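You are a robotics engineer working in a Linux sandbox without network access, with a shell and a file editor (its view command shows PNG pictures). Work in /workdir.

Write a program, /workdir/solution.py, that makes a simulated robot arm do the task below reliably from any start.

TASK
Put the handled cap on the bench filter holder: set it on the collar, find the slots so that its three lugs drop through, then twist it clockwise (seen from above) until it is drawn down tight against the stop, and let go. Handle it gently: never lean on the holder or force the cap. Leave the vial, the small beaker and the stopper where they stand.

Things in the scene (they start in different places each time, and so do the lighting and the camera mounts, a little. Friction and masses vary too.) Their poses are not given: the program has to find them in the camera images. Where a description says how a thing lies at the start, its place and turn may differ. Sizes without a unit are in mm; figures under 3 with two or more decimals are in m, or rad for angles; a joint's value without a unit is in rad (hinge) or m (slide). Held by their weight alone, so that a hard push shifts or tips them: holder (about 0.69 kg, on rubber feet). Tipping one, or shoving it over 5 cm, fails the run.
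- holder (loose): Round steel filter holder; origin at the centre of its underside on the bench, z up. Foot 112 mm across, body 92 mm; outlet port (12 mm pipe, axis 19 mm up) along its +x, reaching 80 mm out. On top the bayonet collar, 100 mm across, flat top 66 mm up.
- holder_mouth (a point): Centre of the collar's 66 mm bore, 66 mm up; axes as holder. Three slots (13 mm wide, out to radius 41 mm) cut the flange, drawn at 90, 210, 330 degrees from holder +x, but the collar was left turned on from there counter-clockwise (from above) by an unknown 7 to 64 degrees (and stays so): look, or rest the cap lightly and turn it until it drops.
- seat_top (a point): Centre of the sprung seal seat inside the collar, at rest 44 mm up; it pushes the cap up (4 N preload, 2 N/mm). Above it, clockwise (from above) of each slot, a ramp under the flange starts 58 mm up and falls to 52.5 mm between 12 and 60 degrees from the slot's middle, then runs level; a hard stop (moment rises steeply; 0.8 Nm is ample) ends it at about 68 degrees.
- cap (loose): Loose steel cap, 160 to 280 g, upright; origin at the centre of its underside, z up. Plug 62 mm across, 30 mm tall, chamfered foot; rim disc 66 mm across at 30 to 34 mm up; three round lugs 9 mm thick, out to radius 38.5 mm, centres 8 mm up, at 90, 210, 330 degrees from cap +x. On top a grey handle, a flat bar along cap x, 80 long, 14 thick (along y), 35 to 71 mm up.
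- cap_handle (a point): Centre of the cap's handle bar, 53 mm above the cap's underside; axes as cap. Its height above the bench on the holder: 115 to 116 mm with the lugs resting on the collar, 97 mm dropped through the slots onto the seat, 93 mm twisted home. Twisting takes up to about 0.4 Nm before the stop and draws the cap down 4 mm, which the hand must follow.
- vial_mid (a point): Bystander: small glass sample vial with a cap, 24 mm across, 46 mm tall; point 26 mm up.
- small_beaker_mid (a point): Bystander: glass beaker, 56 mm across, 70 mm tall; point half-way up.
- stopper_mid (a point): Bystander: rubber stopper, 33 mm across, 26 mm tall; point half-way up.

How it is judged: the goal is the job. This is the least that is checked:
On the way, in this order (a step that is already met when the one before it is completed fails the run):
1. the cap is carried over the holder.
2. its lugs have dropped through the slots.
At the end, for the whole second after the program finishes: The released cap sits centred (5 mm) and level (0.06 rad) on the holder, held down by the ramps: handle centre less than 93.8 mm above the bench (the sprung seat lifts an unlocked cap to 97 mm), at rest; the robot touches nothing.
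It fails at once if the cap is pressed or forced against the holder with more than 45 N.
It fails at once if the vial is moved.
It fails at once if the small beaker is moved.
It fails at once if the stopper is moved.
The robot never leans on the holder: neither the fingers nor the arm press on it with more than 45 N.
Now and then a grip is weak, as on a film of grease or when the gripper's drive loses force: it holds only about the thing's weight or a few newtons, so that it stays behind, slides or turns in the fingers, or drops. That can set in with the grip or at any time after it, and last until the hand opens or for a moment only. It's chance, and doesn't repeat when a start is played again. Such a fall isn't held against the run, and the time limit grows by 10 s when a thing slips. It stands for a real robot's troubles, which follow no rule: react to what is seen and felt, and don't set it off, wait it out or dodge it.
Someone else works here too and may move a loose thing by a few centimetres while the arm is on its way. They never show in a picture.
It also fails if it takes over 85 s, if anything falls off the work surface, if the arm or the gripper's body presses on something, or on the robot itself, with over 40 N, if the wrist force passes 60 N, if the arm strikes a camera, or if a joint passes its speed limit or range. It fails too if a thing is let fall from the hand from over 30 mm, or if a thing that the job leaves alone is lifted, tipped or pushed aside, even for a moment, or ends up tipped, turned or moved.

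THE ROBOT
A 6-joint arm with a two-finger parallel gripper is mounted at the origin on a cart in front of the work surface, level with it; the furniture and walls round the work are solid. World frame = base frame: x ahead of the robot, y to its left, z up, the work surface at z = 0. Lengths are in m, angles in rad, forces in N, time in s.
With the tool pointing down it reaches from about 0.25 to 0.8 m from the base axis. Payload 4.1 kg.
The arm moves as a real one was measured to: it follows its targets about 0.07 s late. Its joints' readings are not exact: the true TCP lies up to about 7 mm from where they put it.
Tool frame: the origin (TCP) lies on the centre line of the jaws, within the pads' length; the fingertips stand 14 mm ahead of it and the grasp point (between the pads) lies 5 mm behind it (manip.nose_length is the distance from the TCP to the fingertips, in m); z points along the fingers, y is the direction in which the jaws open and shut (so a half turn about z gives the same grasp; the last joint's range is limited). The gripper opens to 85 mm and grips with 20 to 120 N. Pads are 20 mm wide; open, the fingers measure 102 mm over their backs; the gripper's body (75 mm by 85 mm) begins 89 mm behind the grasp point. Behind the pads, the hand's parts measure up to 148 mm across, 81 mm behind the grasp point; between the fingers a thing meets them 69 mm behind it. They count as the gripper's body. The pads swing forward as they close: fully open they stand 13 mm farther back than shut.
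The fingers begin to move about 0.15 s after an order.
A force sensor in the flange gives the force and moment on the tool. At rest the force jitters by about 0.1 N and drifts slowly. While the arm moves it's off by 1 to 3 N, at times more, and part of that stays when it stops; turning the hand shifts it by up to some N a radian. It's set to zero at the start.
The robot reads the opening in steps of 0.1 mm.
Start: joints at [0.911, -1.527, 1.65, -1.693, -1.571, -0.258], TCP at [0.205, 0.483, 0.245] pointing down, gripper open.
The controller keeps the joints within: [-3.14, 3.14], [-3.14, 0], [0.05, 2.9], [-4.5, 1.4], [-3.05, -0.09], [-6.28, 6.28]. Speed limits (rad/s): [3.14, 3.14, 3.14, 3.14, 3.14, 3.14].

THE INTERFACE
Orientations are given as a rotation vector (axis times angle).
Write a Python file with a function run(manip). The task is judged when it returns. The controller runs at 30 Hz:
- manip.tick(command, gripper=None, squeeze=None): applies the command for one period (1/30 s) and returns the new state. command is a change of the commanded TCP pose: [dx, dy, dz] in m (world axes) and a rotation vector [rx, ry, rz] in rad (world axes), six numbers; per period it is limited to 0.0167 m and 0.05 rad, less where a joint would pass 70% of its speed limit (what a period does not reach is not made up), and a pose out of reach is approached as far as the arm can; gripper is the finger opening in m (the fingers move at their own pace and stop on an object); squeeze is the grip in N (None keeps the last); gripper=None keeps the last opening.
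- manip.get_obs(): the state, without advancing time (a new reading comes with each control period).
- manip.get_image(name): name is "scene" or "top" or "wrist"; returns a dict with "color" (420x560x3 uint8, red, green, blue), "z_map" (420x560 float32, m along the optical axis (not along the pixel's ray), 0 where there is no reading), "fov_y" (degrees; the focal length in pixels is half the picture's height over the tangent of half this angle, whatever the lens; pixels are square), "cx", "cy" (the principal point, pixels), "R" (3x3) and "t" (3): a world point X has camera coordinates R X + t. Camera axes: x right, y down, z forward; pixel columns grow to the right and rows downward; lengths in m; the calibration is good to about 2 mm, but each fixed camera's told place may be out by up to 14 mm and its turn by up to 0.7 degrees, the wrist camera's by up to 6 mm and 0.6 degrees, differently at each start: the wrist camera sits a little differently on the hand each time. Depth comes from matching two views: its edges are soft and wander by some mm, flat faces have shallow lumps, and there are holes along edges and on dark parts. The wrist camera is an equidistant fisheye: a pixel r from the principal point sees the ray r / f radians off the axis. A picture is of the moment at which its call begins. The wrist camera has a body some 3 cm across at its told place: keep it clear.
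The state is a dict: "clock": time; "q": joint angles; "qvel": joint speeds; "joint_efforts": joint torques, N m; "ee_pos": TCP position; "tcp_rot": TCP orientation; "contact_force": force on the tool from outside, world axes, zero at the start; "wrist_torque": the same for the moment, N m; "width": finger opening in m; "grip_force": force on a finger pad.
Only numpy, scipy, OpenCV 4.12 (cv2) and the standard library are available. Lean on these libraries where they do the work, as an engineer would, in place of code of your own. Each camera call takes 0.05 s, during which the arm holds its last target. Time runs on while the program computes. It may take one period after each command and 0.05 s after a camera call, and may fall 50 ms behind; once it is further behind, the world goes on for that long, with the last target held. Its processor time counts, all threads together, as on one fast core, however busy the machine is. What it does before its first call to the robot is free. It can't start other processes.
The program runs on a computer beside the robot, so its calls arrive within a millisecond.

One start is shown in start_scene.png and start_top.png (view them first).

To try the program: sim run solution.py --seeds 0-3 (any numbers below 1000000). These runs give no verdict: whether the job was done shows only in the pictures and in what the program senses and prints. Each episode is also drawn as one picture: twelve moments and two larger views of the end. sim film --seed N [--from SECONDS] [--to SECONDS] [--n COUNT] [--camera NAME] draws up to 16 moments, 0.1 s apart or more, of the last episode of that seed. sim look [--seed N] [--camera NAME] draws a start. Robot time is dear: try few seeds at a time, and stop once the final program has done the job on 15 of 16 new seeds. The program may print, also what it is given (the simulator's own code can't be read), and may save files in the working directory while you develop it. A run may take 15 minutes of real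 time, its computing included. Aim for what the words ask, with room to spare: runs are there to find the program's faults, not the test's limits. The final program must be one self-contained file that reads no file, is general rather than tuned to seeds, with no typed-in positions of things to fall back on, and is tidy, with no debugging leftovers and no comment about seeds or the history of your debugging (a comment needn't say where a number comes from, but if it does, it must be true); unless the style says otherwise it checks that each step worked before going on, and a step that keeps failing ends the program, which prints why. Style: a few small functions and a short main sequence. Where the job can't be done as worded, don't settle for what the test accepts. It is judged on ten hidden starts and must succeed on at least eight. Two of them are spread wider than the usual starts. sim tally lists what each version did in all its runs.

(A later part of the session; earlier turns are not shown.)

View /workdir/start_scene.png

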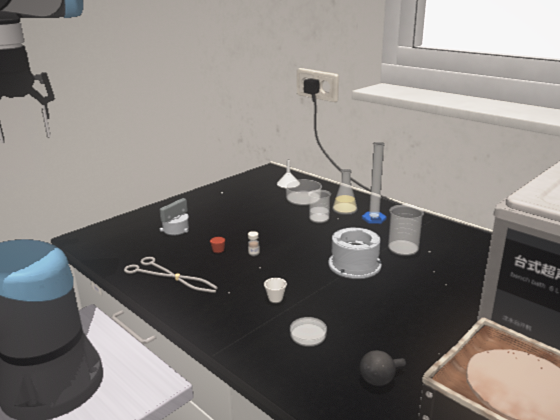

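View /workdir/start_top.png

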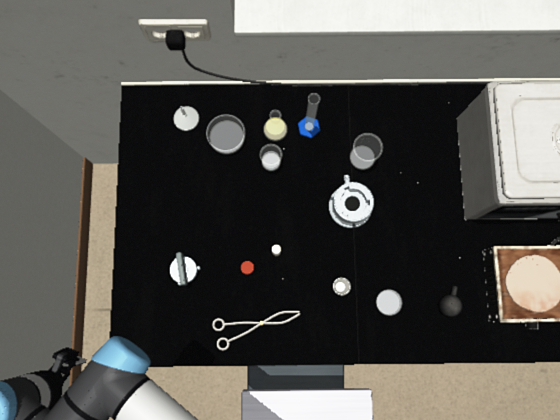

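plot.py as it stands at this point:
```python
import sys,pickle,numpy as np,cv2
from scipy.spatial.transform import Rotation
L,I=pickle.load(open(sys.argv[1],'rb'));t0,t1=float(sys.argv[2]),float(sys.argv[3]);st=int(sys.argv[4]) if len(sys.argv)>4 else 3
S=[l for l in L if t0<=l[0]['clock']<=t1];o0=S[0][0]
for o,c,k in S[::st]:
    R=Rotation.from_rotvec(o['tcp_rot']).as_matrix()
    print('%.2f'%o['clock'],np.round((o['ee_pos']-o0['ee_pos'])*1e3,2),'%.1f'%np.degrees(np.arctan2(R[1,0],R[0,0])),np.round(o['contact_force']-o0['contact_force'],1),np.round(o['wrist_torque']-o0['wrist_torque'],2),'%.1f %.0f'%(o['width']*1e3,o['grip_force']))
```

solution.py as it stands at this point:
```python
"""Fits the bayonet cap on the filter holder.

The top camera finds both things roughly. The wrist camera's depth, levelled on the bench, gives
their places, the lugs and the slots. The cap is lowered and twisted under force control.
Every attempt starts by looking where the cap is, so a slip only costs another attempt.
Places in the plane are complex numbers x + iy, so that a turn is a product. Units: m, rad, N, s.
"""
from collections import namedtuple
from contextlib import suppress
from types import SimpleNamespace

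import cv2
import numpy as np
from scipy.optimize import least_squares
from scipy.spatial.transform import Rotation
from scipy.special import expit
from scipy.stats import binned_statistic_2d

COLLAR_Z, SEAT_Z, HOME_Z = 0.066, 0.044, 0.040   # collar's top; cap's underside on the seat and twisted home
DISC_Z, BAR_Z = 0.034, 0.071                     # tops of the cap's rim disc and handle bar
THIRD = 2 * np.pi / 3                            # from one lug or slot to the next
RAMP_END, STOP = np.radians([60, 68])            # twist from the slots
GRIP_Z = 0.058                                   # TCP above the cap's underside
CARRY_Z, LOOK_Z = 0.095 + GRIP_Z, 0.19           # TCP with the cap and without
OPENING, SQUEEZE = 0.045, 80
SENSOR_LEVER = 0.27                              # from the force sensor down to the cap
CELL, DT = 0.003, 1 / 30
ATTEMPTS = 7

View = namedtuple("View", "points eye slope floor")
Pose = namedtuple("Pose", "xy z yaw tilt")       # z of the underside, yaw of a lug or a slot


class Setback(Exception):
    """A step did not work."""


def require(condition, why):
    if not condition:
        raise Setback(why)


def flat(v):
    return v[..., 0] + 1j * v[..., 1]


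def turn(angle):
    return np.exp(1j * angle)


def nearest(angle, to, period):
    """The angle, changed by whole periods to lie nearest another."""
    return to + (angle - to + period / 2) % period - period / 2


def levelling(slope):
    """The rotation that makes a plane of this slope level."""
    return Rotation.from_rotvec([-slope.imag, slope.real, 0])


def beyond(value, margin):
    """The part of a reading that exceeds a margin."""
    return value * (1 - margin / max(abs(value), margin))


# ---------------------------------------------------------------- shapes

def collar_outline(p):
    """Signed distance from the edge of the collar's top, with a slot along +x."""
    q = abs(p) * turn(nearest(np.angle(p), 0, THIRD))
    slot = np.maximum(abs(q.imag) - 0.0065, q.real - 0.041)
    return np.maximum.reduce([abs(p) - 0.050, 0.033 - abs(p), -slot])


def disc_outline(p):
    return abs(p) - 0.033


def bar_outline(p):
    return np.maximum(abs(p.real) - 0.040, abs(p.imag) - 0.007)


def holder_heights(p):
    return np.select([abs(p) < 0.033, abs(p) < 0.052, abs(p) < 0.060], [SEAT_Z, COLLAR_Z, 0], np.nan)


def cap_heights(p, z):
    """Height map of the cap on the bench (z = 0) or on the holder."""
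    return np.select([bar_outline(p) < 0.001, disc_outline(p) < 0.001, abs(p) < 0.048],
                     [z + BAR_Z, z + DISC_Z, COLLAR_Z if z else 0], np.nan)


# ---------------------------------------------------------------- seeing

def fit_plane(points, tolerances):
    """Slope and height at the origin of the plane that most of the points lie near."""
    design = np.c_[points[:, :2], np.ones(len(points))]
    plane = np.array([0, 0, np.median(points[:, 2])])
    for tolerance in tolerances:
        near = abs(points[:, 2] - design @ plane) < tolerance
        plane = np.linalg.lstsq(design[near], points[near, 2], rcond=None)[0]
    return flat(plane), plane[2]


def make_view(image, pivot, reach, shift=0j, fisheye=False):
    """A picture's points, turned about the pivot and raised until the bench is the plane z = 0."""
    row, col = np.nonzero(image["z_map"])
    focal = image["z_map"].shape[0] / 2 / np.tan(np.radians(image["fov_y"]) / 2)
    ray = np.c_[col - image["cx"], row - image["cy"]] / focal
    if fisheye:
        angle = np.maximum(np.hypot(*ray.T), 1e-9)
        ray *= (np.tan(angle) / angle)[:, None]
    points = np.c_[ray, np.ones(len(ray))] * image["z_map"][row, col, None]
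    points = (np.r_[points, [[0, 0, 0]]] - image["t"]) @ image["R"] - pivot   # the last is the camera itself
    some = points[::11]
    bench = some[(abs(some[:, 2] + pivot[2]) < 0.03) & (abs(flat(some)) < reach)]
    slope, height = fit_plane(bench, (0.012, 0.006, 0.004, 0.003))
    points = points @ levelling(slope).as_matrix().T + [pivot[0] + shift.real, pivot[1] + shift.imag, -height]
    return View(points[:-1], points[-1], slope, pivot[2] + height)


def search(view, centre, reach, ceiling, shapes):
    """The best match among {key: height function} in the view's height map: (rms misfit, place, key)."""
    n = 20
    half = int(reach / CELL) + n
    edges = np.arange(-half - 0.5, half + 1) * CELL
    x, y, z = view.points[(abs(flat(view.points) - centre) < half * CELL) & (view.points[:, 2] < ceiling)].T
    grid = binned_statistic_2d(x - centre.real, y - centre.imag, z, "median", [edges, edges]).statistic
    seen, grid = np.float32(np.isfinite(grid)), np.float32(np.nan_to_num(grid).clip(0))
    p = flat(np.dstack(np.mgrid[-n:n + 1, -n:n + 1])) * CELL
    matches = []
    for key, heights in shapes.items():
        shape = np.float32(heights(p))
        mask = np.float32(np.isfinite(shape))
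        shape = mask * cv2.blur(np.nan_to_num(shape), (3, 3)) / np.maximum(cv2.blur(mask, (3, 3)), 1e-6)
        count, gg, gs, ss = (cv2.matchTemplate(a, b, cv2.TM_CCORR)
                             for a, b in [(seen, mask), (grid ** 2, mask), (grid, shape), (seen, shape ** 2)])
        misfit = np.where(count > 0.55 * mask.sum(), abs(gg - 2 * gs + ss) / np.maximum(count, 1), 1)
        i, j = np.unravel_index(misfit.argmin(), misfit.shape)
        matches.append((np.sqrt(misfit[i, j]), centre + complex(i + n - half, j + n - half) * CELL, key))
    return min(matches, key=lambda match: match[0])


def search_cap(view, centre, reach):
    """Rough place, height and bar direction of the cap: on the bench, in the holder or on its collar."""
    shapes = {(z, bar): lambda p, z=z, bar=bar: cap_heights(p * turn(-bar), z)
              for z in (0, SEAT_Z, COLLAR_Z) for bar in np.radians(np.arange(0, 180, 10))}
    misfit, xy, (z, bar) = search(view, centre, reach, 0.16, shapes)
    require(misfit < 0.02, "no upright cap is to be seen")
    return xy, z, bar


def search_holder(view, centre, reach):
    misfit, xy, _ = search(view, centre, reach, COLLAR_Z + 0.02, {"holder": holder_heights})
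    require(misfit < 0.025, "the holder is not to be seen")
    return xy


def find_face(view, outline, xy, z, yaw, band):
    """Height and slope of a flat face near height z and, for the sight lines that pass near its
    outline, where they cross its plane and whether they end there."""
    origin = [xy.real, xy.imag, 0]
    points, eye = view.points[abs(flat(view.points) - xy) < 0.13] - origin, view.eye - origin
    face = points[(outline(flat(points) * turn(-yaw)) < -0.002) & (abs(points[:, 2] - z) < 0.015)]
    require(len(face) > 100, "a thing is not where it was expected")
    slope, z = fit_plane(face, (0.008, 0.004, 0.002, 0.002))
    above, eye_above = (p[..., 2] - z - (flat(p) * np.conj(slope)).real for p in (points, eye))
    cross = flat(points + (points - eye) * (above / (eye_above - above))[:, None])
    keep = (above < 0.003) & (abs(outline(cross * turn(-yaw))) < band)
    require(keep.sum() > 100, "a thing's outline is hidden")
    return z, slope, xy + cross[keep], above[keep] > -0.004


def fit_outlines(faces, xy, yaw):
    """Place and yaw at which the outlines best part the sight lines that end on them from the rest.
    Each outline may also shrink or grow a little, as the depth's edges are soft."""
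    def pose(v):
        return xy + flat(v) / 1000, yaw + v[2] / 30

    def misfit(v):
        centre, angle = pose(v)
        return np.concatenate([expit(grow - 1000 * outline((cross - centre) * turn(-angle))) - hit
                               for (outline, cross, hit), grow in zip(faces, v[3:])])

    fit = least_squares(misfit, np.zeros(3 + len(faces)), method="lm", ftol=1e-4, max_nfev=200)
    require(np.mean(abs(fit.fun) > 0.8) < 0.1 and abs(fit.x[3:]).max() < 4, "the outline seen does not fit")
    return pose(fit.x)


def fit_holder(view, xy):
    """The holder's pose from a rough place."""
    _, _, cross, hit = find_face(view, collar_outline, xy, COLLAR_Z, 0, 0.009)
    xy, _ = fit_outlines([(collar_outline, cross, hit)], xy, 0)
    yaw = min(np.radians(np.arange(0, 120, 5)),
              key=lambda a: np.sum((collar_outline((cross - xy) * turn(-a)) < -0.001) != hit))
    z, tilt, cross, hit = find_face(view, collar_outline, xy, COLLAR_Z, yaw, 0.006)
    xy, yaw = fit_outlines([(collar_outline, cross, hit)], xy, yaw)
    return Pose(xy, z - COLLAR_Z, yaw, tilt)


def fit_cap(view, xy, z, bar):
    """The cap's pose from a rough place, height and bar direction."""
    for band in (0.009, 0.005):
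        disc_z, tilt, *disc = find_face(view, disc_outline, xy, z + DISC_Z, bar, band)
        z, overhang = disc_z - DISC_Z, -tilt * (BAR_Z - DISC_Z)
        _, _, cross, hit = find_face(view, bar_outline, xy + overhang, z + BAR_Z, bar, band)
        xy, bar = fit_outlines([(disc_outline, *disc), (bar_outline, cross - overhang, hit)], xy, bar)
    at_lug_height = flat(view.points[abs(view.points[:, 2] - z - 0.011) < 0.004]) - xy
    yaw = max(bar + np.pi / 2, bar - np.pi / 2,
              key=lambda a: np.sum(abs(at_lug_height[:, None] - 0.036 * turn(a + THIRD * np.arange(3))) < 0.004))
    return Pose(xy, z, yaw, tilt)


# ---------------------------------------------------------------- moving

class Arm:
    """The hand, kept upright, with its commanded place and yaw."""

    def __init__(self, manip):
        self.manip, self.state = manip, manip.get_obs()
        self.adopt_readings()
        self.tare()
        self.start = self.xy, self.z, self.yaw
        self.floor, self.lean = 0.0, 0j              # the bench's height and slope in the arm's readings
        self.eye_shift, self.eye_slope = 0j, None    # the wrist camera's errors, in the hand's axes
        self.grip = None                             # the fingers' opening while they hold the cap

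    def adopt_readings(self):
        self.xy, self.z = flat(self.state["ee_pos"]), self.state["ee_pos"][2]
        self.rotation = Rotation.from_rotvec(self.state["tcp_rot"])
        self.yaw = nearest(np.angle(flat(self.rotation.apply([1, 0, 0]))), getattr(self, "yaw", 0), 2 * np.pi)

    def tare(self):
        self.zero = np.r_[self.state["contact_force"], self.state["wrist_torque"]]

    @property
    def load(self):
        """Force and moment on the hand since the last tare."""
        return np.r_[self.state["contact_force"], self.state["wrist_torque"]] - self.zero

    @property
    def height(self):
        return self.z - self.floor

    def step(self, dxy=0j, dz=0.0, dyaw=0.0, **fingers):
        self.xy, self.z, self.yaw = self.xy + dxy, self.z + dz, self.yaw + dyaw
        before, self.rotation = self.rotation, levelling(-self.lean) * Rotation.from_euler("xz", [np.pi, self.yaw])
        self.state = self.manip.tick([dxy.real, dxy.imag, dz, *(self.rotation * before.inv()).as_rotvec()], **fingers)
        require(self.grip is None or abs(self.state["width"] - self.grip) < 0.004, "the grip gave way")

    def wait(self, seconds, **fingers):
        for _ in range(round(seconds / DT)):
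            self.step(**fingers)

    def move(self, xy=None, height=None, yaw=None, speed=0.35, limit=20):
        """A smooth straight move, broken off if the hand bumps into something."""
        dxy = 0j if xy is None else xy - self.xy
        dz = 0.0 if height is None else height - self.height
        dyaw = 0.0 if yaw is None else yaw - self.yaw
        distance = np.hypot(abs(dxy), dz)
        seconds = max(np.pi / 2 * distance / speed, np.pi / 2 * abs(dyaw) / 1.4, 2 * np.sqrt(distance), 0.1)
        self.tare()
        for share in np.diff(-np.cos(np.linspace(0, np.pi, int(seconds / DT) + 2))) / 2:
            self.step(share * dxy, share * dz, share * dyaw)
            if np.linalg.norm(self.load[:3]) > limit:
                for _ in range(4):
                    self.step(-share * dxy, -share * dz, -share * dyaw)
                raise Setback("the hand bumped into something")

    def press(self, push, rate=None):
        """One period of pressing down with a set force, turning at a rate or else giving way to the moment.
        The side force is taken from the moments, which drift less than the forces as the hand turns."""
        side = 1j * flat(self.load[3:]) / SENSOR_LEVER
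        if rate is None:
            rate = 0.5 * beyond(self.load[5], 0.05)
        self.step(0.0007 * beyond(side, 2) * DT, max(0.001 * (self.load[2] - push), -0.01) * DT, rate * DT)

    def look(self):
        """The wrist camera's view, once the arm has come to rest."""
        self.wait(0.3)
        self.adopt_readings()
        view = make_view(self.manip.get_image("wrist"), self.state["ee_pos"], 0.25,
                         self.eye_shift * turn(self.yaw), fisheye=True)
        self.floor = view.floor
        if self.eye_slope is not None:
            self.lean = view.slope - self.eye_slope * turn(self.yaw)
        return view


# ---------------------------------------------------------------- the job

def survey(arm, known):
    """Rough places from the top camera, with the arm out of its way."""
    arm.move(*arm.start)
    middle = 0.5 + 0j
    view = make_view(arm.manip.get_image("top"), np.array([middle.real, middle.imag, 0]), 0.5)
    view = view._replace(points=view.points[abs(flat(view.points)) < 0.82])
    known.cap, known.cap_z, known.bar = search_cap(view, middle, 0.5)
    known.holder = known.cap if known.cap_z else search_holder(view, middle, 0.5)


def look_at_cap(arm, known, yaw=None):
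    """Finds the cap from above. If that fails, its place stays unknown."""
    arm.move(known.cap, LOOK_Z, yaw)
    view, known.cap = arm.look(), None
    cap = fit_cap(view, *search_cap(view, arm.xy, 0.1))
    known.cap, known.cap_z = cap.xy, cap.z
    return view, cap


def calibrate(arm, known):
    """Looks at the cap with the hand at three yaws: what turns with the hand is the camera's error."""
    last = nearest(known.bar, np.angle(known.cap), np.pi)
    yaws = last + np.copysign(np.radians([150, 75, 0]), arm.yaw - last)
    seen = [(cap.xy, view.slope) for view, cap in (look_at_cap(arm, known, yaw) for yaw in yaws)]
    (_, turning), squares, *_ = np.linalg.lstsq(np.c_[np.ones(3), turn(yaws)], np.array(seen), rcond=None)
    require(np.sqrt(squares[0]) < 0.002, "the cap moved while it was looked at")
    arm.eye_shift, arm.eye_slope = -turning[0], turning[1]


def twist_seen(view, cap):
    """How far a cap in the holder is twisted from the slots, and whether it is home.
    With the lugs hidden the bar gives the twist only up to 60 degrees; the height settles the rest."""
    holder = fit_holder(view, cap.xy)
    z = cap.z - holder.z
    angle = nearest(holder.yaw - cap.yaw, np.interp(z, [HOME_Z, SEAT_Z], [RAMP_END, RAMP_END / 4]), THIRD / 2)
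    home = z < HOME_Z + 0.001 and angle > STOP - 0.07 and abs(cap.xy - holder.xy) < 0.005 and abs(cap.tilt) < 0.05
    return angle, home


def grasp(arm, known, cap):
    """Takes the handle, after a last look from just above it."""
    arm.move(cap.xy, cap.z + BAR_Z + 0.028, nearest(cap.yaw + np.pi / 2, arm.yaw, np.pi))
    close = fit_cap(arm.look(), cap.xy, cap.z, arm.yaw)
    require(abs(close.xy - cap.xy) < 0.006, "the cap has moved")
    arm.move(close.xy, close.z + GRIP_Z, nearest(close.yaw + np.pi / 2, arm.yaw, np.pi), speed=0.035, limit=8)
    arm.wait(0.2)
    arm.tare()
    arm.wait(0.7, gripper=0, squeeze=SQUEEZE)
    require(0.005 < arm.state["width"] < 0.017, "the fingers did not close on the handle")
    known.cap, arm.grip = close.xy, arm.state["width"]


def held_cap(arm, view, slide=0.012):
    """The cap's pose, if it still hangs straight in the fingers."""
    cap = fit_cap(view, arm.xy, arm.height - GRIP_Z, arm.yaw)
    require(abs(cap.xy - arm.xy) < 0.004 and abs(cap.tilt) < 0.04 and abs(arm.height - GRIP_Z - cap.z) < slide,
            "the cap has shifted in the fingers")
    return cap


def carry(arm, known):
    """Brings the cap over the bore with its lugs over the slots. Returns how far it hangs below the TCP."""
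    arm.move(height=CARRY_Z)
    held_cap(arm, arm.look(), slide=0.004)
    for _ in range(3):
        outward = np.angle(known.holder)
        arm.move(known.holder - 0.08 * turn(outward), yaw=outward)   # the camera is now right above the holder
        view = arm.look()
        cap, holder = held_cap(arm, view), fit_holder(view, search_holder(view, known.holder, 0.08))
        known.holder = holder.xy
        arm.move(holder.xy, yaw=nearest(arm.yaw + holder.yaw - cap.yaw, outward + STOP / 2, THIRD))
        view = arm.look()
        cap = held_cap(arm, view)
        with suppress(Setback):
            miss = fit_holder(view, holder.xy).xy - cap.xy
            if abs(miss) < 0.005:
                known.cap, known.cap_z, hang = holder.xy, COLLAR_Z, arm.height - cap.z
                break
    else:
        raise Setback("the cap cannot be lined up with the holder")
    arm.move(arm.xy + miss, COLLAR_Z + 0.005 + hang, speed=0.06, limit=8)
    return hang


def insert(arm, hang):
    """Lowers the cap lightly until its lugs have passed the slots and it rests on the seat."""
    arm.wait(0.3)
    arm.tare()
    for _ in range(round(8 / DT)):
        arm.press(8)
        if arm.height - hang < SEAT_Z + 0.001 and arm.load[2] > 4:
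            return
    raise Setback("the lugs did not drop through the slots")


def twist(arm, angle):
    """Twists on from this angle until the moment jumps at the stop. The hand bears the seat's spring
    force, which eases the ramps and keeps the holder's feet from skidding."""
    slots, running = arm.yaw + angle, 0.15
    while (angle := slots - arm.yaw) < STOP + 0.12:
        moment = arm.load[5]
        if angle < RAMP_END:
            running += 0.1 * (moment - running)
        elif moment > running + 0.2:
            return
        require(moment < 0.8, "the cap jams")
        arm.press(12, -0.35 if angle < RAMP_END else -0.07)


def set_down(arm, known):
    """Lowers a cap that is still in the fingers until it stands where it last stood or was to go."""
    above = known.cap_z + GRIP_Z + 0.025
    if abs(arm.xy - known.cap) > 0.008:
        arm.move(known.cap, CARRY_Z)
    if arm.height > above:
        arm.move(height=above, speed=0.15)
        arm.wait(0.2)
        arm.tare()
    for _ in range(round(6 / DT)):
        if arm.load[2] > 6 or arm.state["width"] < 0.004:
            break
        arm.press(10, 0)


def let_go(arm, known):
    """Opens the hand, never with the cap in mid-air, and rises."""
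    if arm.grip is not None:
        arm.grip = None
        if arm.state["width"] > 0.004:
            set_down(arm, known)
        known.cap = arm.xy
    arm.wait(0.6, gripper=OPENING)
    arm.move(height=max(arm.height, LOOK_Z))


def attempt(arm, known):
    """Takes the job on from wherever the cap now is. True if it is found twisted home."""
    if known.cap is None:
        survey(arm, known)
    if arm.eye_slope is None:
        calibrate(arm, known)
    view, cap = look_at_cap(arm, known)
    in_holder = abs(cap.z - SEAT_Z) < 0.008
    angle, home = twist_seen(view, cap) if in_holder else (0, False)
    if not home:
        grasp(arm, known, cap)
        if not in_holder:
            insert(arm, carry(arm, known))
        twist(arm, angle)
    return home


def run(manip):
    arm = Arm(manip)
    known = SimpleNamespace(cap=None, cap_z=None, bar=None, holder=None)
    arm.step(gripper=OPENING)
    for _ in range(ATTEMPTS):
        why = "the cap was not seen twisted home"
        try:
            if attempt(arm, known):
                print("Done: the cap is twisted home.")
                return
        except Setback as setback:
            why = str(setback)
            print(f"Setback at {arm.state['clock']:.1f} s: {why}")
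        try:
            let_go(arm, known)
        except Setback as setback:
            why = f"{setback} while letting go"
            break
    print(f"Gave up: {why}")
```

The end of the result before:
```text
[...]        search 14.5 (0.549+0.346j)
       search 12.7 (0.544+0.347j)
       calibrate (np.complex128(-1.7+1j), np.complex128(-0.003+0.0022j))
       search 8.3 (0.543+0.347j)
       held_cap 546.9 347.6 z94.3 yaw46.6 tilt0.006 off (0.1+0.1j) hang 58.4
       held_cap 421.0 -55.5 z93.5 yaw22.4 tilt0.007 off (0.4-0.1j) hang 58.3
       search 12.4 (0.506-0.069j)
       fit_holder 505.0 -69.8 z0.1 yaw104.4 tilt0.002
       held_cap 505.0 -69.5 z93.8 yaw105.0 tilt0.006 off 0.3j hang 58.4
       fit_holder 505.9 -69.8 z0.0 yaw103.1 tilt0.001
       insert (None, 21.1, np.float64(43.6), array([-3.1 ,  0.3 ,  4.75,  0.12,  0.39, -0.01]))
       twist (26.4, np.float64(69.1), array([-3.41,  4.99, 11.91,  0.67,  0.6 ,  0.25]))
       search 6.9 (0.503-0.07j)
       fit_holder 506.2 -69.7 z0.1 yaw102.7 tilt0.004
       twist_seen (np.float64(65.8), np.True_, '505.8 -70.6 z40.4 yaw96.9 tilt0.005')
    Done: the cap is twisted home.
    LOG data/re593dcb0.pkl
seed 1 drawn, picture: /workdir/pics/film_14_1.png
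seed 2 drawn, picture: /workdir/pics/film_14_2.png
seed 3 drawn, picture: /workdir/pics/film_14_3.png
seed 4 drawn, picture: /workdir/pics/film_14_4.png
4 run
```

```bash
cd /workdir; cat > tq.py <<'E'
import sys,pickle,numpy as np
from scipy.spatial.transform import Rotation
for f in sys.argv[1:]:
    L,I=pickle.load(open(f'data/{f}.pkl','rb'))
    k=[i for i,l in enumerate(L) if l[2].get('gripper')==0.045 and i>5 and L[i-1][2].get('gripper') is None][-1]
    S=L[k-170:k+8];M=np.array([l[0]['wrist_torque'][2] for l in S]);M-=M[:10].mean()
    print(f,M[:140:10].round(2),'|',M[140::2].round(2))
E
python3 tq.py r072a42af r24f52de8 rb0bf4560 re593dcb0; sed -i 's/require(misfit < 0.02, /require(misfit < 0.025, /' solution.py; python3 mk.py; sim run dev.py --seeds 5-10 | grep -v -e '   search' -e drawn
```

View /workdir/pics/film_14_4.png

```text
r072a42af [ 0.01  0.01 -0.01  0.05  0.09  0.11  0.12  0.13  0.14  0.14  0.13  0.14
  0.15  0.14] | [0.14 0.15 0.13 0.14 0.13 0.14 0.14 0.14 0.17 0.18 0.22 0.25 0.27 0.29
 0.33 0.37 0.37 0.34 0.02]
r24f52de8 [-0.    0.01  0.06  0.06  0.08  0.09  0.1   0.1   0.09  0.08  0.12  0.12
  0.12  0.12] | [0.12 0.13 0.12 0.11 0.12 0.11 0.11 0.11 0.1  0.11 0.13 0.17 0.19 0.24
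 0.3  0.37 0.38 0.31 0.01]
rb0bf4560 [-0.01  0.01  0.01  0.04  0.06  0.06  0.04  0.07  0.06  0.05  0.06  0.08
  0.09  0.07] | [ 0.07  0.07  0.09  0.07  0.08  0.09  0.07  0.09  0.07  0.08  0.08  0.12
  0.15  0.2   0.27  0.34  0.39  0.32 -0.01]
re593dcb0 [-0.   -0.01  0.06  0.05  0.06  0.06  0.07  0.06  0.06  0.05  0.05  0.05
  0.05  0.04] | [ 0.04  0.05  0.06  0.05  0.06  0.05  0.05  0.08  0.07  0.1   0.12  0.17
  0.2   0.23  0.24  0.28  0.27  0.23 -0.03]
seed 5: ran (28.31 s, 1.38 s of it while the program computed)
  peaks (forces smoothed over 0.04 s; joint_speed as a share of its limit): {'wrist_N': 11.01, 'joint_speed': 0.54}
  printed:
       calibrate (np.complex128(-4.5+2.4j), np.complex128(0.0008-0.0007j))
       held_cap 656.5 41.1 z95.0 yaw0.3 tilt0.009 off 0.3j hang 58.1
       held_cap 479.0 103.6 z94.4 yaw101.5 tilt0.006 off (0.2+0.4j) hang 58.0
       fit_holder 551.5 117.9 z0.6 yaw20.1 tilt0.001
       held_cap 551.4 118.2 z94.6 yaw20.2 tilt0.007 off (-0.1+0.3j) hang 58.1
       fit_holder 551.3 119.0 z0.5 yaw20.0 tilt0.001
       insert (None, 20.1, np.float64(44.1), array([-1.66, -0.37,  4.19, -0.03,  0.43,  0.03]))
       twist (25.1, np.float64(68.3), array([ 0.55, -2.35, 12.22, -0.07,  0.41,  0.26]))
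       fit_holder 552.2 119.2 z0.6 yaw21.2 tilt0.002
       twist_seen (np.float64(68.4), np.True_, '552.0 119.1 z40.9 yaw12.7 tilt0.005')
    Done: the cap is twisted home.
    LOG data/rf379aafe.pkl
seed 6: ran (29.1 s, 1.4 s of it while the program computed)
  peaks (forces smoothed over 0.04 s; joint_speed as a share of its limit): {'wrist_N': 10.26, 'joint_speed': 0.6}
  printed:
       calibrate (np.complex128(-0.3+2.8j), np.complex128(-0.003+0.0032j))
       held_cap 585.3 164.2 z94.8 yaw31.0 tilt0.006 off (-0.4-0.1j) hang 58.3
       held_cap 418.9 -98.6 z94.2 yaw76.8 tilt0.004 off (-0.2+0j) hang 58.2
       fit_holder 496.0 -109.9 z0.5 yaw95.9 tilt0.002
       held_cap 495.9 -109.5 z94.5 yaw95.3 tilt0.008 off (-0.1+0.4j) hang 58.2
       fit_holder 496.1 -109.0 z0.4 yaw96.9 tilt0.002
       insert (None, 20.8, np.float64(44.0), array([-1.14,  0.16,  4.51,  0.16,  0.28,  0.01]))
       twist (25.9, np.float64(68.7), array([-2.66, -2.72, 11.95,  0.09,  0.36,  0.41]))
       fit_holder 497.1 -108.9 z0.4 yaw96.6 tilt0.002
       twist_seen (np.float64(69.0), np.True_, '497.3 -108.7 z40.9 yaw87.7 tilt0.005')
    Done: the cap is twisted home.
    LOG data/re7012bc0.pkl
seed 7: ran (28.37 s, 1.38 s of it while the program computed)
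  peaks (forces smoothed over 0.04 s; joint_speed as a share of its limit): {'wrist_N': 10.19, 'joint_speed': 0.49}
  printed:
       calibrate (np.complex128(0.2-0.3j), np.complex128(-0.006-0.0019j))
       held_cap 539.0 59.8 z95.1 yaw22.3 tilt0.005 off (0.3+0.2j) hang 58.1
       held_cap 462.5 245.1 z95.0 yaw57.9 tilt0.007 off (0.2+0.6j) hang 58.1
       fit_holder 525.0 276.4 z0.6 yaw107.5 tilt0.002
       held_cap 525.1 276.7 z95.2 yaw108.4 tilt0.002 off (0.1+0.4j) hang 58.2
       fit_holder 525.1 276.4 z0.5 yaw107.5 tilt0.002
       insert (None, 20.0, np.float64(44.4), array([-1.77, -0.16,  4.43, -0.1 ,  0.46,  0.01]))
       twist (25.1, np.float64(68.7), array([-0.58, -1.38, 12.34,  0.27,  0.21,  0.26]))
       fit_holder 525.6 277.3 z0.6 yaw107.4 tilt0.000
       twist_seen (np.float64(66.8), np.True_, '525.6 276.9 z41.0 yaw100.6 tilt0.002')
    Done: the cap is twisted home.
    LOG data/r962bd122.pkl
seed 8: ran (28.54 s, 1.41 s of it while the program computed)
  peaks (forces smoothed over 0.04 s; joint_speed as a share of its limit): {'wrist_N': 10.44, 'joint_speed': 0.46}; upsets: ['cap was moved 16 mm at 2.2 s']
  printed:
       calibrate (np.complex128(0.9-0.8j), np.complex128(-0.0017-0.0052j))
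       held_cap 550.9 279.9 z94.8 yaw28.9 tilt0.001 off 0j hang 58.2
       held_cap 475.3 -92.6 z94.3 yaw78.6 tilt0.008 off (-0.2+0j) hang 58.1
       fit_holder 548.4 -99.6 z0.3 yaw19.6 tilt0.000
       held_cap 548.2 -99.3 z94.5 yaw19.2 tilt0.002 off (-0.2+0.3j) hang 58.1
       fit_holder 548.5 -98.7 z0.4 yaw20.7 tilt0.002
       insert (None, 20.4, np.float64(43.9), array([-0.82, -0.34,  4.05,  0.18,  0.39,  0.02]))
       twist (25.3, np.float64(67.8), array([-0.89,  5.71, 12.16,  0.19,  0.52,  0.26]))
       fit_holder 549.3 -98.5 z0.4 yaw20.5 tilt0.002
       twist_seen (np.float64(67.6), np.True_, '549.4 -99.5 z40.8 yaw12.9 tilt0.008')
    Done: the cap is twisted home.
    LOG data/racd424a3.pkl
seed 9: ran (36.66 s, 1.76 s of it while the program computed)
  peaks (forces smoothed over 0.04 s; joint_speed as a share of its limit): {'wrist_N': 18.05, 'joint_speed': 0.43}; upsets: ['cap was moved 22 mm at 3.3 s']
  printed:
       calibrate (np.complex128(-1.3+3.7j), np.complex128(0.006-0.0016j))
    Setback at 13.0 s: the grip gave way
       held_cap 598.6 -92.2 z94.3 yaw33.3 tilt0.005 off (0.4-0.1j) hang 58.3
       held_cap 402.9 222.8 z93.7 yaw118.2 tilt0.002 off (-0.1+0.5j) hang 58.3
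       fit_holder 456.2 249.0 z-0.0 yaw17.4 tilt0.001
       held_cap 456.2 249.3 z94.0 yaw18.3 tilt0.004 off (-0.1+0.3j) hang 58.3
       fit_holder 455.5 249.3 z0.0 yaw17.6 tilt0.002
       insert (None, 28.2, np.float64(43.5), array([-0.05,  0.21,  4.34,  0.2 , -0.04, -0.  ]))
       twist (33.5, np.float64(69.1), array([-2.25, -0.79, 11.54,  0.25, -0.24,  0.36]))
       fit_holder 456.9 250.5 z-0.0 yaw18.0 tilt0.002
       twist_seen (np.float64(68.7), np.True_, '456.7 250.0 z40.3 yaw9.3 tilt0.006')
    Done: the cap is twisted home.
    LOG data/r3ecafa3d.pkl
seed 10: stopped at 12.96 s: the force at the wrist passed 60 N (12.96 s, 0.88 s of it while the program computed)
  peaks (forces smoothed over 0.04 s; joint_speed as a share of its limit): {'wrist_N': 63.48, 'joint_speed': 0.44}
  printed:
       calibrate (np.complex128(2.8-3.1j), np.complex128(-0.0001+0.0051j))
    Setback at 12.6 s: the grip gave way
    LOG data/r9e89b9d9.pkl
6 run
```

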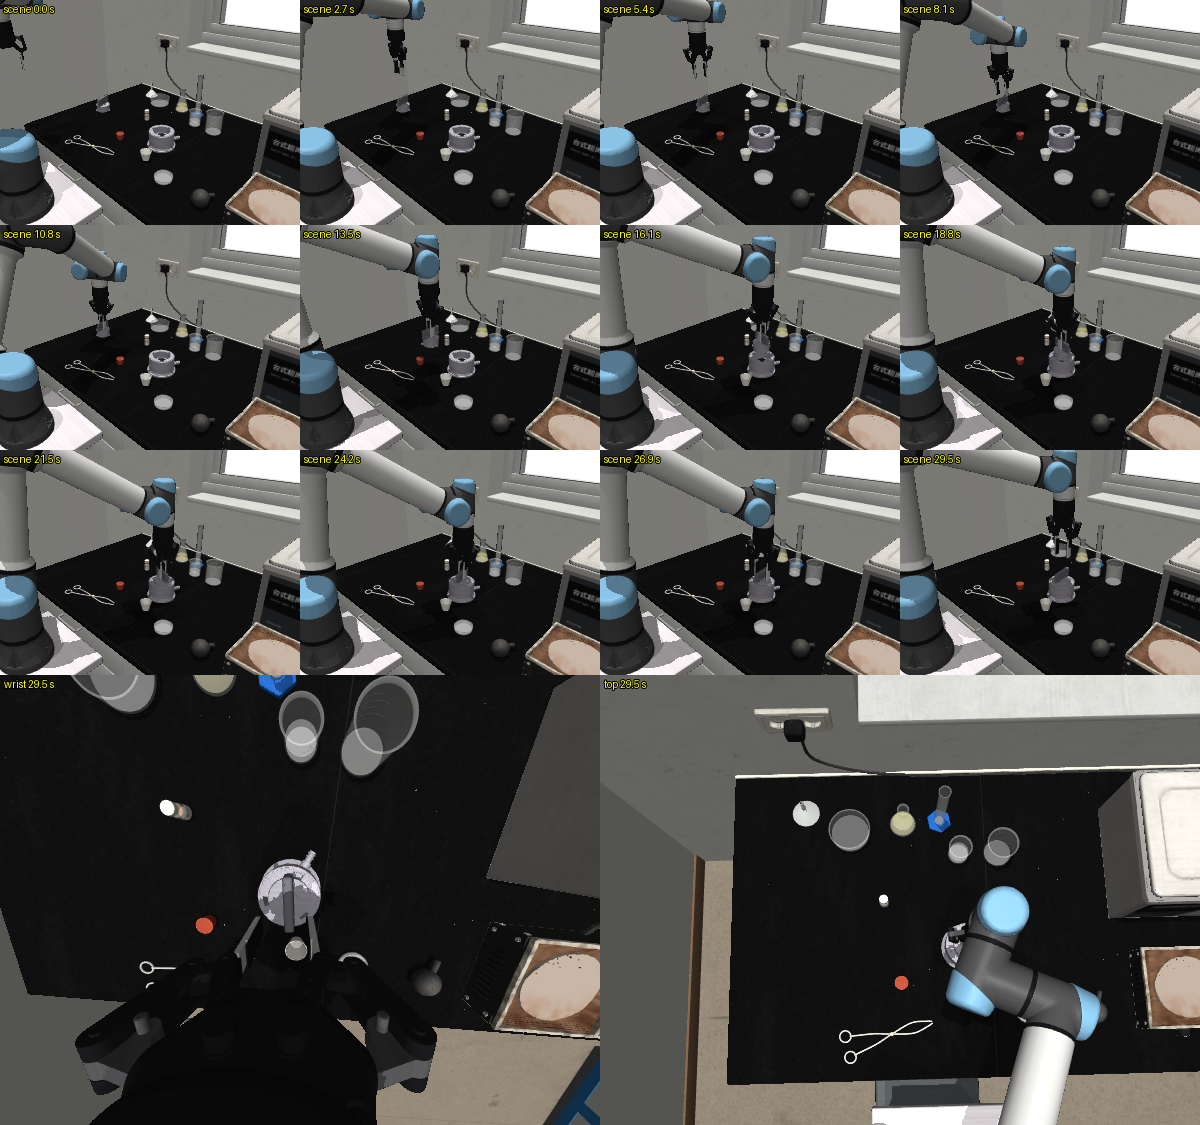

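```bash
cd /workdir; python3 plot.py data/r9e89b9d9.pkl 11.2 13.2 1; echo; python3 plot.py data/r3ecafa3d.pkl 12.2 14.6 1; sim film --seed 10 --from 11.8 --to 13 --n 12
```

```text
11.22 [0. 0. 0.] 66.8 [0. 0. 0.] [0. 0. 0.] 45.1 0
11.25 [-0.01  0.01 -0.42] 66.8 [-0.4 -0.4  0. ] [ 0.01 -0.01 -0.02] 45.1 0
11.28 [-0.03 -0.01 -0.78] 66.8 [-0.1 -0.5  0.5] [-0.02 -0.01 -0.03] 45.1 0
11.32 [-0.02 -0.01 -1.05] 66.8 [ 0.1 -0.7  0.6] [-0.01 -0.01 -0.01] 45.1 0
11.35 [-0.02 -0.   -1.27] 66.8 [ 0.1 -0.5  0.5] [-0.01 -0.01 -0.01] 45.1 0
11.38 [-0.03 -0.01 -1.43] 66.8 [ 0.1 -0.4  0.2] [ 0.01 -0.01 -0.02] 45.1 0
11.42 [-0.03 -0.01 -1.53] 66.8 [ 0.1 -0.5  0.3] [-0.01  0.   -0.01] 45.1 0
11.45 [-0.03 -0.01 -1.56] 66.8 [ 0.3 -0.4  0. ] [-0.01  0.01 -0.01] 45.1 0
11.48 [-0.02 -0.   -1.56] 66.8 [ 0.  -0.5  0.4] [-0.02 -0.01 -0.02] 45.1 0
11.52 [-0.02  0.   -1.56] 66.8 [ 0.1 -0.6  0.4] [-0.01 -0.01 -0.01] 45.1 0
11.55 [-0.01 -0.   -1.55] 66.8 [ 0.4 -0.2  0.4] [-0.01 -0.01 -0.02] 45.1 0
11.58 [-0.01  0.   -1.54] 66.8 [ 0.3 -0.5  0.5] [-0.01 -0.01 -0.02] 45.1 0
11.62 [-0.01  0.   -1.55] 66.8 [ 0.3 -0.8  0.3] [-0.   -0.01 -0.01] 45.1 0
11.65 [-0.01  0.   -1.55] 66.8 [ 0.2 -0.9  0.6] [-0.01 -0.01 -0.02] 45.1 0
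11.68 [-0.01  0.   -1.55] 66.8 [ 0.2 -0.7  0.7] [ 0.   -0.01 -0.01] 45.1 0
11.72 [-0.01 -0.   -1.54] 66.8 [ 0.2 -0.5  0.5] [-0.01 -0.02 -0.01] 45.1 0
11.75 [-0.   -0.   -1.54] 66.8 [-0.  -0.6  0.7] [-0.01 -0.01 -0.02] 43.6 0
11.78 [-0.01  0.01 -1.54] 66.8 [ 0.4 -0.5  0.5] [ 0.   -0.01 -0.02] 39.0 0
11.82 [-0.01  0.01 -1.54] 66.8 [ 0.3 -0.3  0.3] [ 0.01 -0.01 -0.02] 34.0 0
11.85 [-0.   -0.   -1.54] 66.8 [-0.  -0.7  0.5] [-0.01 -0.01 -0.02] 29.1 0
11.88 [-0.01 -0.   -1.54] 66.8 [ 0.1 -0.5  0.3] [-0.01 -0.01 -0.02] 24.1 0
11.92 [-0.01  0.   -1.54] 66.8 [ 0.  -0.3  0.5] [ 0.   -0.01 -0.01] 19.1 0
11.95 [-0.04  0.01 -1.55] 66.8 [-4.5  1.9  3.5] [ 0.6   1.31 -0.03] 14.1 2
11.98 [ 0.    0.06 -1.46] 66.8 [-3.3 -0.3 10. ] [-0.17  1.05 -0.  ] 10.2 76
12.02 [ 0.05  0.07 -1.33] 66.8 [-1.2 -0.1  4.1] [-0.12  0.57 -0.01] 10.0 80
12.05 [ 0.06  0.06 -1.32] 66.8 [-1.2 -0.5  4.4] [-0.12  0.53 -0.  ] 10.0 80
12.08 [ 0.05  0.05 -1.32] 66.8 [-1.3 -0.6  4.5] [-0.1   0.54  0.01] 10.0 80
12.12 [ 0.05  0.05 -1.32] 66.8 [-1.1 -0.4  4.7] [-0.09  0.55 -0.01] 10.0 80
12.15 [-0.02  0.1  -1.34] 66.8 [-2.3  0.2  5.1] [ 0.05  0.88 -0.  ] 10.0 80
12.18 [-0.04  0.1  -1.34] 66.8 [-2.6 -0.2  4.6] [ 0.02  0.81 -0.01] 10.0 80
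12.22 [-0.04  0.08 -1.39] 66.8 [ 1.3 -1.  -1.3] [-0.01 -0.07  0.01] 13.1 22
12.25 [-0.06  0.01 -1.51] 66.8 [-0.6 -0.6  2. ] [-0.03  0.31  0.01] 13.1 19
12.28 [-0.06  0.02 -1.51] 66.8 [-0.8 -0.9  1.6] [-0.06  0.36  0.  ] 13.1 19
12.32 [-0.08  0.02 -1.48] 66.8 [ 0.  -1.  -0.7] [0.02 0.11 0.  ] 13.1 19
12.35 [-0.17 -0.02 -1.27] 66.8 [ 1.7 -0.6 -1.9] [-0.01 -0.15  0.  ] 13.2 17
12.38 [-0.25 -0.09 -0.3 ] 66.8 [ 0.8 -0.8 -1.5] [-0.05 -0.15  0.01] 13.2 16
12.42 [-0.34 -0.12  1.74] 66.8 [ 1.1 -1.3 -2. ] [-0.05 -0.14 -0.01] 13.2 15
12.45 [-0.38 -0.14  4.96] 66.8 [ 0.9 -0.6 -2.4] [-0.06 -0.17  0.  ] 13.2 14
12.48 [-0.36 -0.14  9.35] 66.8 [ 0.1 -0.1 -3. ] [-0.07 -0.18 -0.03] 13.2 13
12.52 [-0.32 -0.13 14.75] 66.8 [ 0.4 -0.7 -2.3] [-0.05 -0.16 -0.  ] 13.2 11
12.55 [-0.26 -0.12 21.02] 66.8 [ 0.1 -1.2 -1.9] [-0.05 -0.12 -0.02] 13.2 10
12.58 [-0.2  -0.09 27.98] 66.8 [ 0.6 -0.8 -1.5] [-0.02 -0.1  -0.01] 13.1 8
12.62 [-0.13 -0.06 35.43] 66.8 [ 0.2 -1.  -0.7] [ 0.03  0.01 -0.01] 6.9 0
12.65 [ 4.000e-02 -0.000e+00  4.288e+01] 66.8 [ 0.6 -0.2  2.8] [-0.03  0.07  0.01] 0.9 0
12.68 [ 0.7   0.2  47.75] 66.8 [ 0.9 -0.8  4.5] [ 0.02 -0.04 -0.01] 0.1 0
12.72 [ 0.96  0.27 48.81] 66.8 [ 0.8 -0.2  3.3] [ 0.02 -0.02 -0.01] 0.0 0
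12.75 [ 0.72  0.21 47.19] 66.8 [ 0.7 -0.9  3.1] [-0.03  0.   -0.01] 0.0 0
12.78 [ 0.52  0.16 44.13] 66.8 [ 1.1 -0.4  1.9] [-0.02 -0.01  0.  ] 0.0 0
12.82 [ 0.37  0.11 40.4 ] 66.8 [ 0.4 -0.4  1. ] [-0.01  0.01 -0.02] 0.0 0
12.85 [ 0.22  0.07 36.32] 66.8 [ 1.1 -1.6  1. ] [-0.01  0.   -0.  ] 0.0 0
12.88 [7.000e-02 3.000e-02 3.228e+01] 66.8 [ 0.  -0.7  0.7] [-0.02 -0.03 -0.03] 0.0 0
12.92 [-5.000e-02 -1.000e-02  2.873e+01] 66.8 [-15.4  -4.3  80.7] [-1.26  3.54  0.01] 0.0 52
12.95 [ 1.12  0.16 28.39] 66.8 [-25.8  -7.8  86.1] [-2.45  8.29 -0.03] 0.0 42

12.22 [0. 0. 0.] -56.1 [0. 0. 0.] [0. 0. 0.] 39.0 0
12.26 [ 0.   -0.    0.01] -56.1 [ 0.1 -0.2 -0.1] [-0.01  0.01 -0.01] 34.0 0
12.29 [-0.01 -0.01 -0.  ] -56.1 [-0.2  0.3 -0.2] [-0.    0.   -0.01] 29.1 0
12.32 [-0. -0. -0.] -56.1 [-0. -0. -0.] [-0.01  0.01 -0.  ] 24.1 0
12.36 [-0.01 -0.   -0.01] -56.1 [-0.2  0.2  0.4] [-0.01 -0.   -0.01] 19.1 0
12.39 [-0.01 -0.02  0.01] -56.1 [-4.3 -2.7  3.1] [-0.89  1.2   0.01] 14.1 2
12.43 [-0.02 -0.16  0.17] -56.1 [-4.9  0.1 10.5] [ 0.14  1.32 -0.01] 10.1 68
12.46 [ 0.03 -0.14  0.33] -56.1 [-3.5  0.1  5.9] [ 0.06  1.   -0.01] 9.3 82
12.49 [ 0.02 -0.13  0.33] -56.1 [-3.5 -0.1  6.2] [0.02 0.93 0.  ] 9.3 82
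12.53 [ 0.01 -0.14  0.33] -56.1 [-3.4 -0.1  5.9] [ 0.02  0.92 -0.01] 9.3 82
12.56 [ 0.01 -0.13  0.32] -56.1 [-3.1 -0.   5.8] [ 0.02  0.93 -0.01] 9.3 82
12.59 [ 0.01 -0.15  0.33] -56.1 [-3.5 -0.5  6.1] [-0.17  0.99  0.  ] 9.3 82
12.62 [-0.   -0.17  0.32] -56.1 [-3.5  0.1  5.9] [-0.11  0.98  0.  ] 9.3 82
12.66 [-0.01 -0.16  0.29] -56.1 [-0.2 -0.2 -1.4] [-0.03 -0.04 -0.  ] 11.6 45
12.69 [ 0.02 -0.03  0.15] -56.1 [-0.5 -0.   2.4] [-0.02  0.2  -0.01] 13.1 17
12.72 [ 0.03 -0.05  0.14] -56.1 [-1.1  0.3  2.6] [ 0.03  0.23 -0.  ] 13.1 17
12.76 [ 0.02 -0.04  0.15] -56.1 [-0.5 -0.3  0.8] [-0.06  0.04 -0.02] 13.1 17
12.79 [-0.07  0.    0.35] -56.1 [ 0.1  0.2 -1.9] [ 0.02 -0.2  -0.01] 13.1 17
12.82 [-0.19  0.09  1.26] -56.1 [ 0.5  0.3 -2.3] [ 0.13 -0.24 -0.01] 13.1 17
12.86 [-0.28  0.16  3.26] -56.1 [ 1.8  0.9 -2.8] [ 0.19 -0.27 -0.02] 13.1 16
12.89 [-0.32  0.21  6.48] -56.1 [ 1.1  0.8 -2.3] [ 0.22 -0.31 -0.02] 13.1 15
12.93 [-0.32  0.22 10.85] -56.1 [ 1.9  0.7 -2.4] [ 0.18 -0.28 -0.02] 13.1 13
12.96 [-0.29  0.19 16.26] -56.1 [ 1.5  1.4 -2.2] [ 0.12 -0.18 -0.03] 12.5 17
12.99 [-0.26  0.17 22.52] -56.1 [ 0.8  0.4 -2.2] [ 0.09 -0.14 -0.02] 12.3 18
13.03 [-0.23  0.12 29.49] -56.1 [ 0.5  1.2 -1.1] [-0.01  0.01 -0.03] 8.8 0
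13.06 [-5.000e-02  3.000e-02  3.668e+01] -56.1 [-0.1  1.4  2.7] [-0.    0.07 -0.01] 1.5 0
13.09 [ 0.61 -0.2  41.59] -56.1 [0.5 0.8 4.1] [-0.03 -0.04 -0.02] 0.1 0
13.12 [ 0.86 -0.29 42.84] -56.1 [0.7 0.4 3. ] [-0.02 -0.03 -0.02] 0.0 0
13.16 [ 0.74 -0.23 41.59] -56.1 [-0.4  0.4  2. ] [-0.01  0.02 -0.01] 0.0 0
13.19 [ 0.46 -0.14 38.99] -56.1 [-0.7 -0.6  1.7] [ 0.    0.01 -0.01] 0.0 0
13.22 [ 0.3  -0.09 35.86] -56.1 [-0.1 -0.6  0.4] [ 0.01  0.01 -0.02] 0.0 0
13.26 [ 0.15 -0.05 32.61] -56.1 [ 1.  -0.4 -0.1] [-0.01  0.01 -0.03] 0.0 0
13.29 [ 2.000e-02 -0.000e+00  2.963e+01] -56.1 [0.  0.3 0.1] [-0.    0.   -0.02] 0.0 0
13.32 [-0.11  0.04 27.24] -56.1 [0.1 0.8 0.1] [ 0.    0.01 -0.01] 0.0 0
13.36 [-0.08  0.03 25.85] -56.1 [-5.5  4.3 27.1] [ 1.09  1.84 -0.  ] 0.0 14
13.39 [ 0.22 -0.05 25.96] -56.1 [-8.5  2.8 19.9] [0.81 2.26 0.01] 0.0 10
13.43 [ 0.26 -0.05 26.01] -56.1 [-7.5  3.2 18. ] [ 0.75  2.09 -0.01] 0.0 9
13.46 [ 0.26 -0.05 26.03] -56.1 [-7.2  3.  16.6] [0.7  2.01 0.  ] 0.0 8
13.49 [ 0.25 -0.05 26.03] -56.1 [-6.9  2.4 15.8] [0.67 1.95 0.  ] 0.0 8
13.53 [ 0.25 -0.06 26.04] -56.1 [-6.6  2.5 15.5] [0.65 1.91 0.  ] 0.0 7
13.56 [ 0.24 -0.05 26.03] -56.1 [-6.5  2.7 15.1] [0.66 1.91 0.01] 0.0 7
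13.59 [ 0.24 -0.05 26.03] -56.1 [-6.6  2.6 15.3] [0.64 1.89 0.  ] 0.0 7
13.62 [ 0.25 -0.05 26.05] -56.1 [-6.8  2.5 15.4] [0.65 1.89 0.01] 0.0 7
13.66 [ 0.25 -0.06 26.04] -56.1 [-6.6  2.8 15.1] [ 0.65  1.89 -0.  ] 0.0 7
13.69 [ 0.27 -0.03 26.05] -56.1 [-4.2  4.6 13.4] [ 1.28  1.1  -0.02] 1.4 7
13.72 [ 5.500e-01 -1.000e-02  2.611e+01] -56.1 [-0.1  1.2 11.2] [ 0.43 -0.13 -0.  ] 5.9 5
13.76 [ 0.74 -0.06 26.17] -56.1 [1.1 1.5 9.5] [ 0.39 -0.46 -0.01] 10.9 5
13.79 [ 0.87 -0.03 26.16] -56.1 [ 3.4  3.5 14.6] [ 0.89 -1.02  0.  ] 15.9 7
13.82 [ 1.170e+00 -1.000e-02  2.642e+01] -56.1 [ 3.4  3.6 16.9] [ 0.9  -0.97 -0.01] 20.9 8
13.86 [ 1.33 -0.04 26.64] -56.1 [ 3.1  3.5 18.2] [ 0.81 -0.83 -0.01] 25.9 9
13.89 [ 1.36 -0.07 26.74] -56.1 [ 3.   3.2 17.6] [ 0.65 -0.63 -0.01] 30.8 8
13.93 [ 1.29 -0.13 26.73] -56.1 [ 2.6  2.6 15.7] [ 0.47 -0.4  -0.01] 36.0 8
13.96 [ 1.12 -0.14 26.59] -56.1 [ 2.   2.1 12.4] [ 0.33 -0.23 -0.02] 41.0 6
13.99 [ 0.87 -0.14 26.32] -56.1 [ 1.4  1.5 11. ] [ 0.14 -0.12 -0.02] 44.5 5
14.03 [ 0.8  -0.17 26.22] -56.1 [ 1.2  1.4 12. ] [ 0.14 -0.15 -0.02] 44.9 5
14.06 [ 0.8  -0.18 26.2 ] -56.1 [ 1.4  1.2 11.9] [ 0.15 -0.15 -0.01] 45.1 5
14.09 [ 0.81 -0.18 26.21] -56.1 [ 1.4  1.6 11.7] [ 0.15 -0.16 -0.02] 45.1 5
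14.12 [ 0.81 -0.19 26.2 ] -56.1 [ 1.4  1.4 11.5] [ 0.16 -0.16 -0.01] 45.1 5
14.16 [ 0.79 -0.19 26.22] -56.1 [ 1.5  1.4 11.1] [ 0.15 -0.17 -0.02] 45.1 5
14.19 [ 0.68 -0.15 26.44] -56.1 [1.6 1.6 5.9] [ 0.1  -0.23 -0.02] 45.1 3
14.22 [ 0.3  -0.03 27.1 ] -56.1 [-0.1  0.7 -1.4] [ 0.01  0.02 -0.01] 45.1 0
14.26 [-0.14  0.08 28.75] -56.1 [-0.1  0.9 -2.3] [-0.01  0.03 -0.02] 45.1 0
14.29 [-0.31  0.11 31.84] -56.1 [ 0.5  0.2 -2.4] [-0.03  0.02 -0.03] 45.1 0
14.32 [-0.34  0.11 36.23] -56.1 [ 0.6  1.  -1.9] [-0.02  0.03 -0.02] 45.1 0
14.36 [-0.31  0.1  41.75] -56.1 [ 0.9  0.7 -1.2] [-0.  0. -0.] 45.1 0
14.39 [-0.25  0.08 48.23] -56.1 [ 0.7  0.3 -1.9] [-0.01  0.01 -0.02] 45.1 0
14.43 [-0.19  0.06 55.47] -56.1 [ 0.5 -0.2 -0.5] [-0.01  0.01 -0.01] 45.1 0
14.46 [-1.30e-01  3.00e-02  6.33e+01] -56.1 [ 0.5  0.6 -1. ] [-0.03  0.01 -0.02] 45.1 0
14.49 [-7.00e-02  2.00e-02  7.15e+01] -56.1 [-0.2  0.6 -0.7] [-0.02  0.   -0.01] 45.1 0
14.53 [-0.   -0.   79.89] -56.1 [ 1.2  1.  -0.5] [-0.01  0.02 -0.02] 45.1 0
14.56 [ 6.000e-02 -2.000e-02  8.824e+01] -56.1 [ 1.7  1.3 -0.3] [-0.02  0.01 -0.04] 45.1 0
14.59 [ 1.100e-01 -4.000e-02  9.637e+01] -56.1 [ 0.4 -0.5  0.7] [-0.    0.01 -0.  ] 45.1 0
picture: /workdir/pics/part_0_10.png
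```

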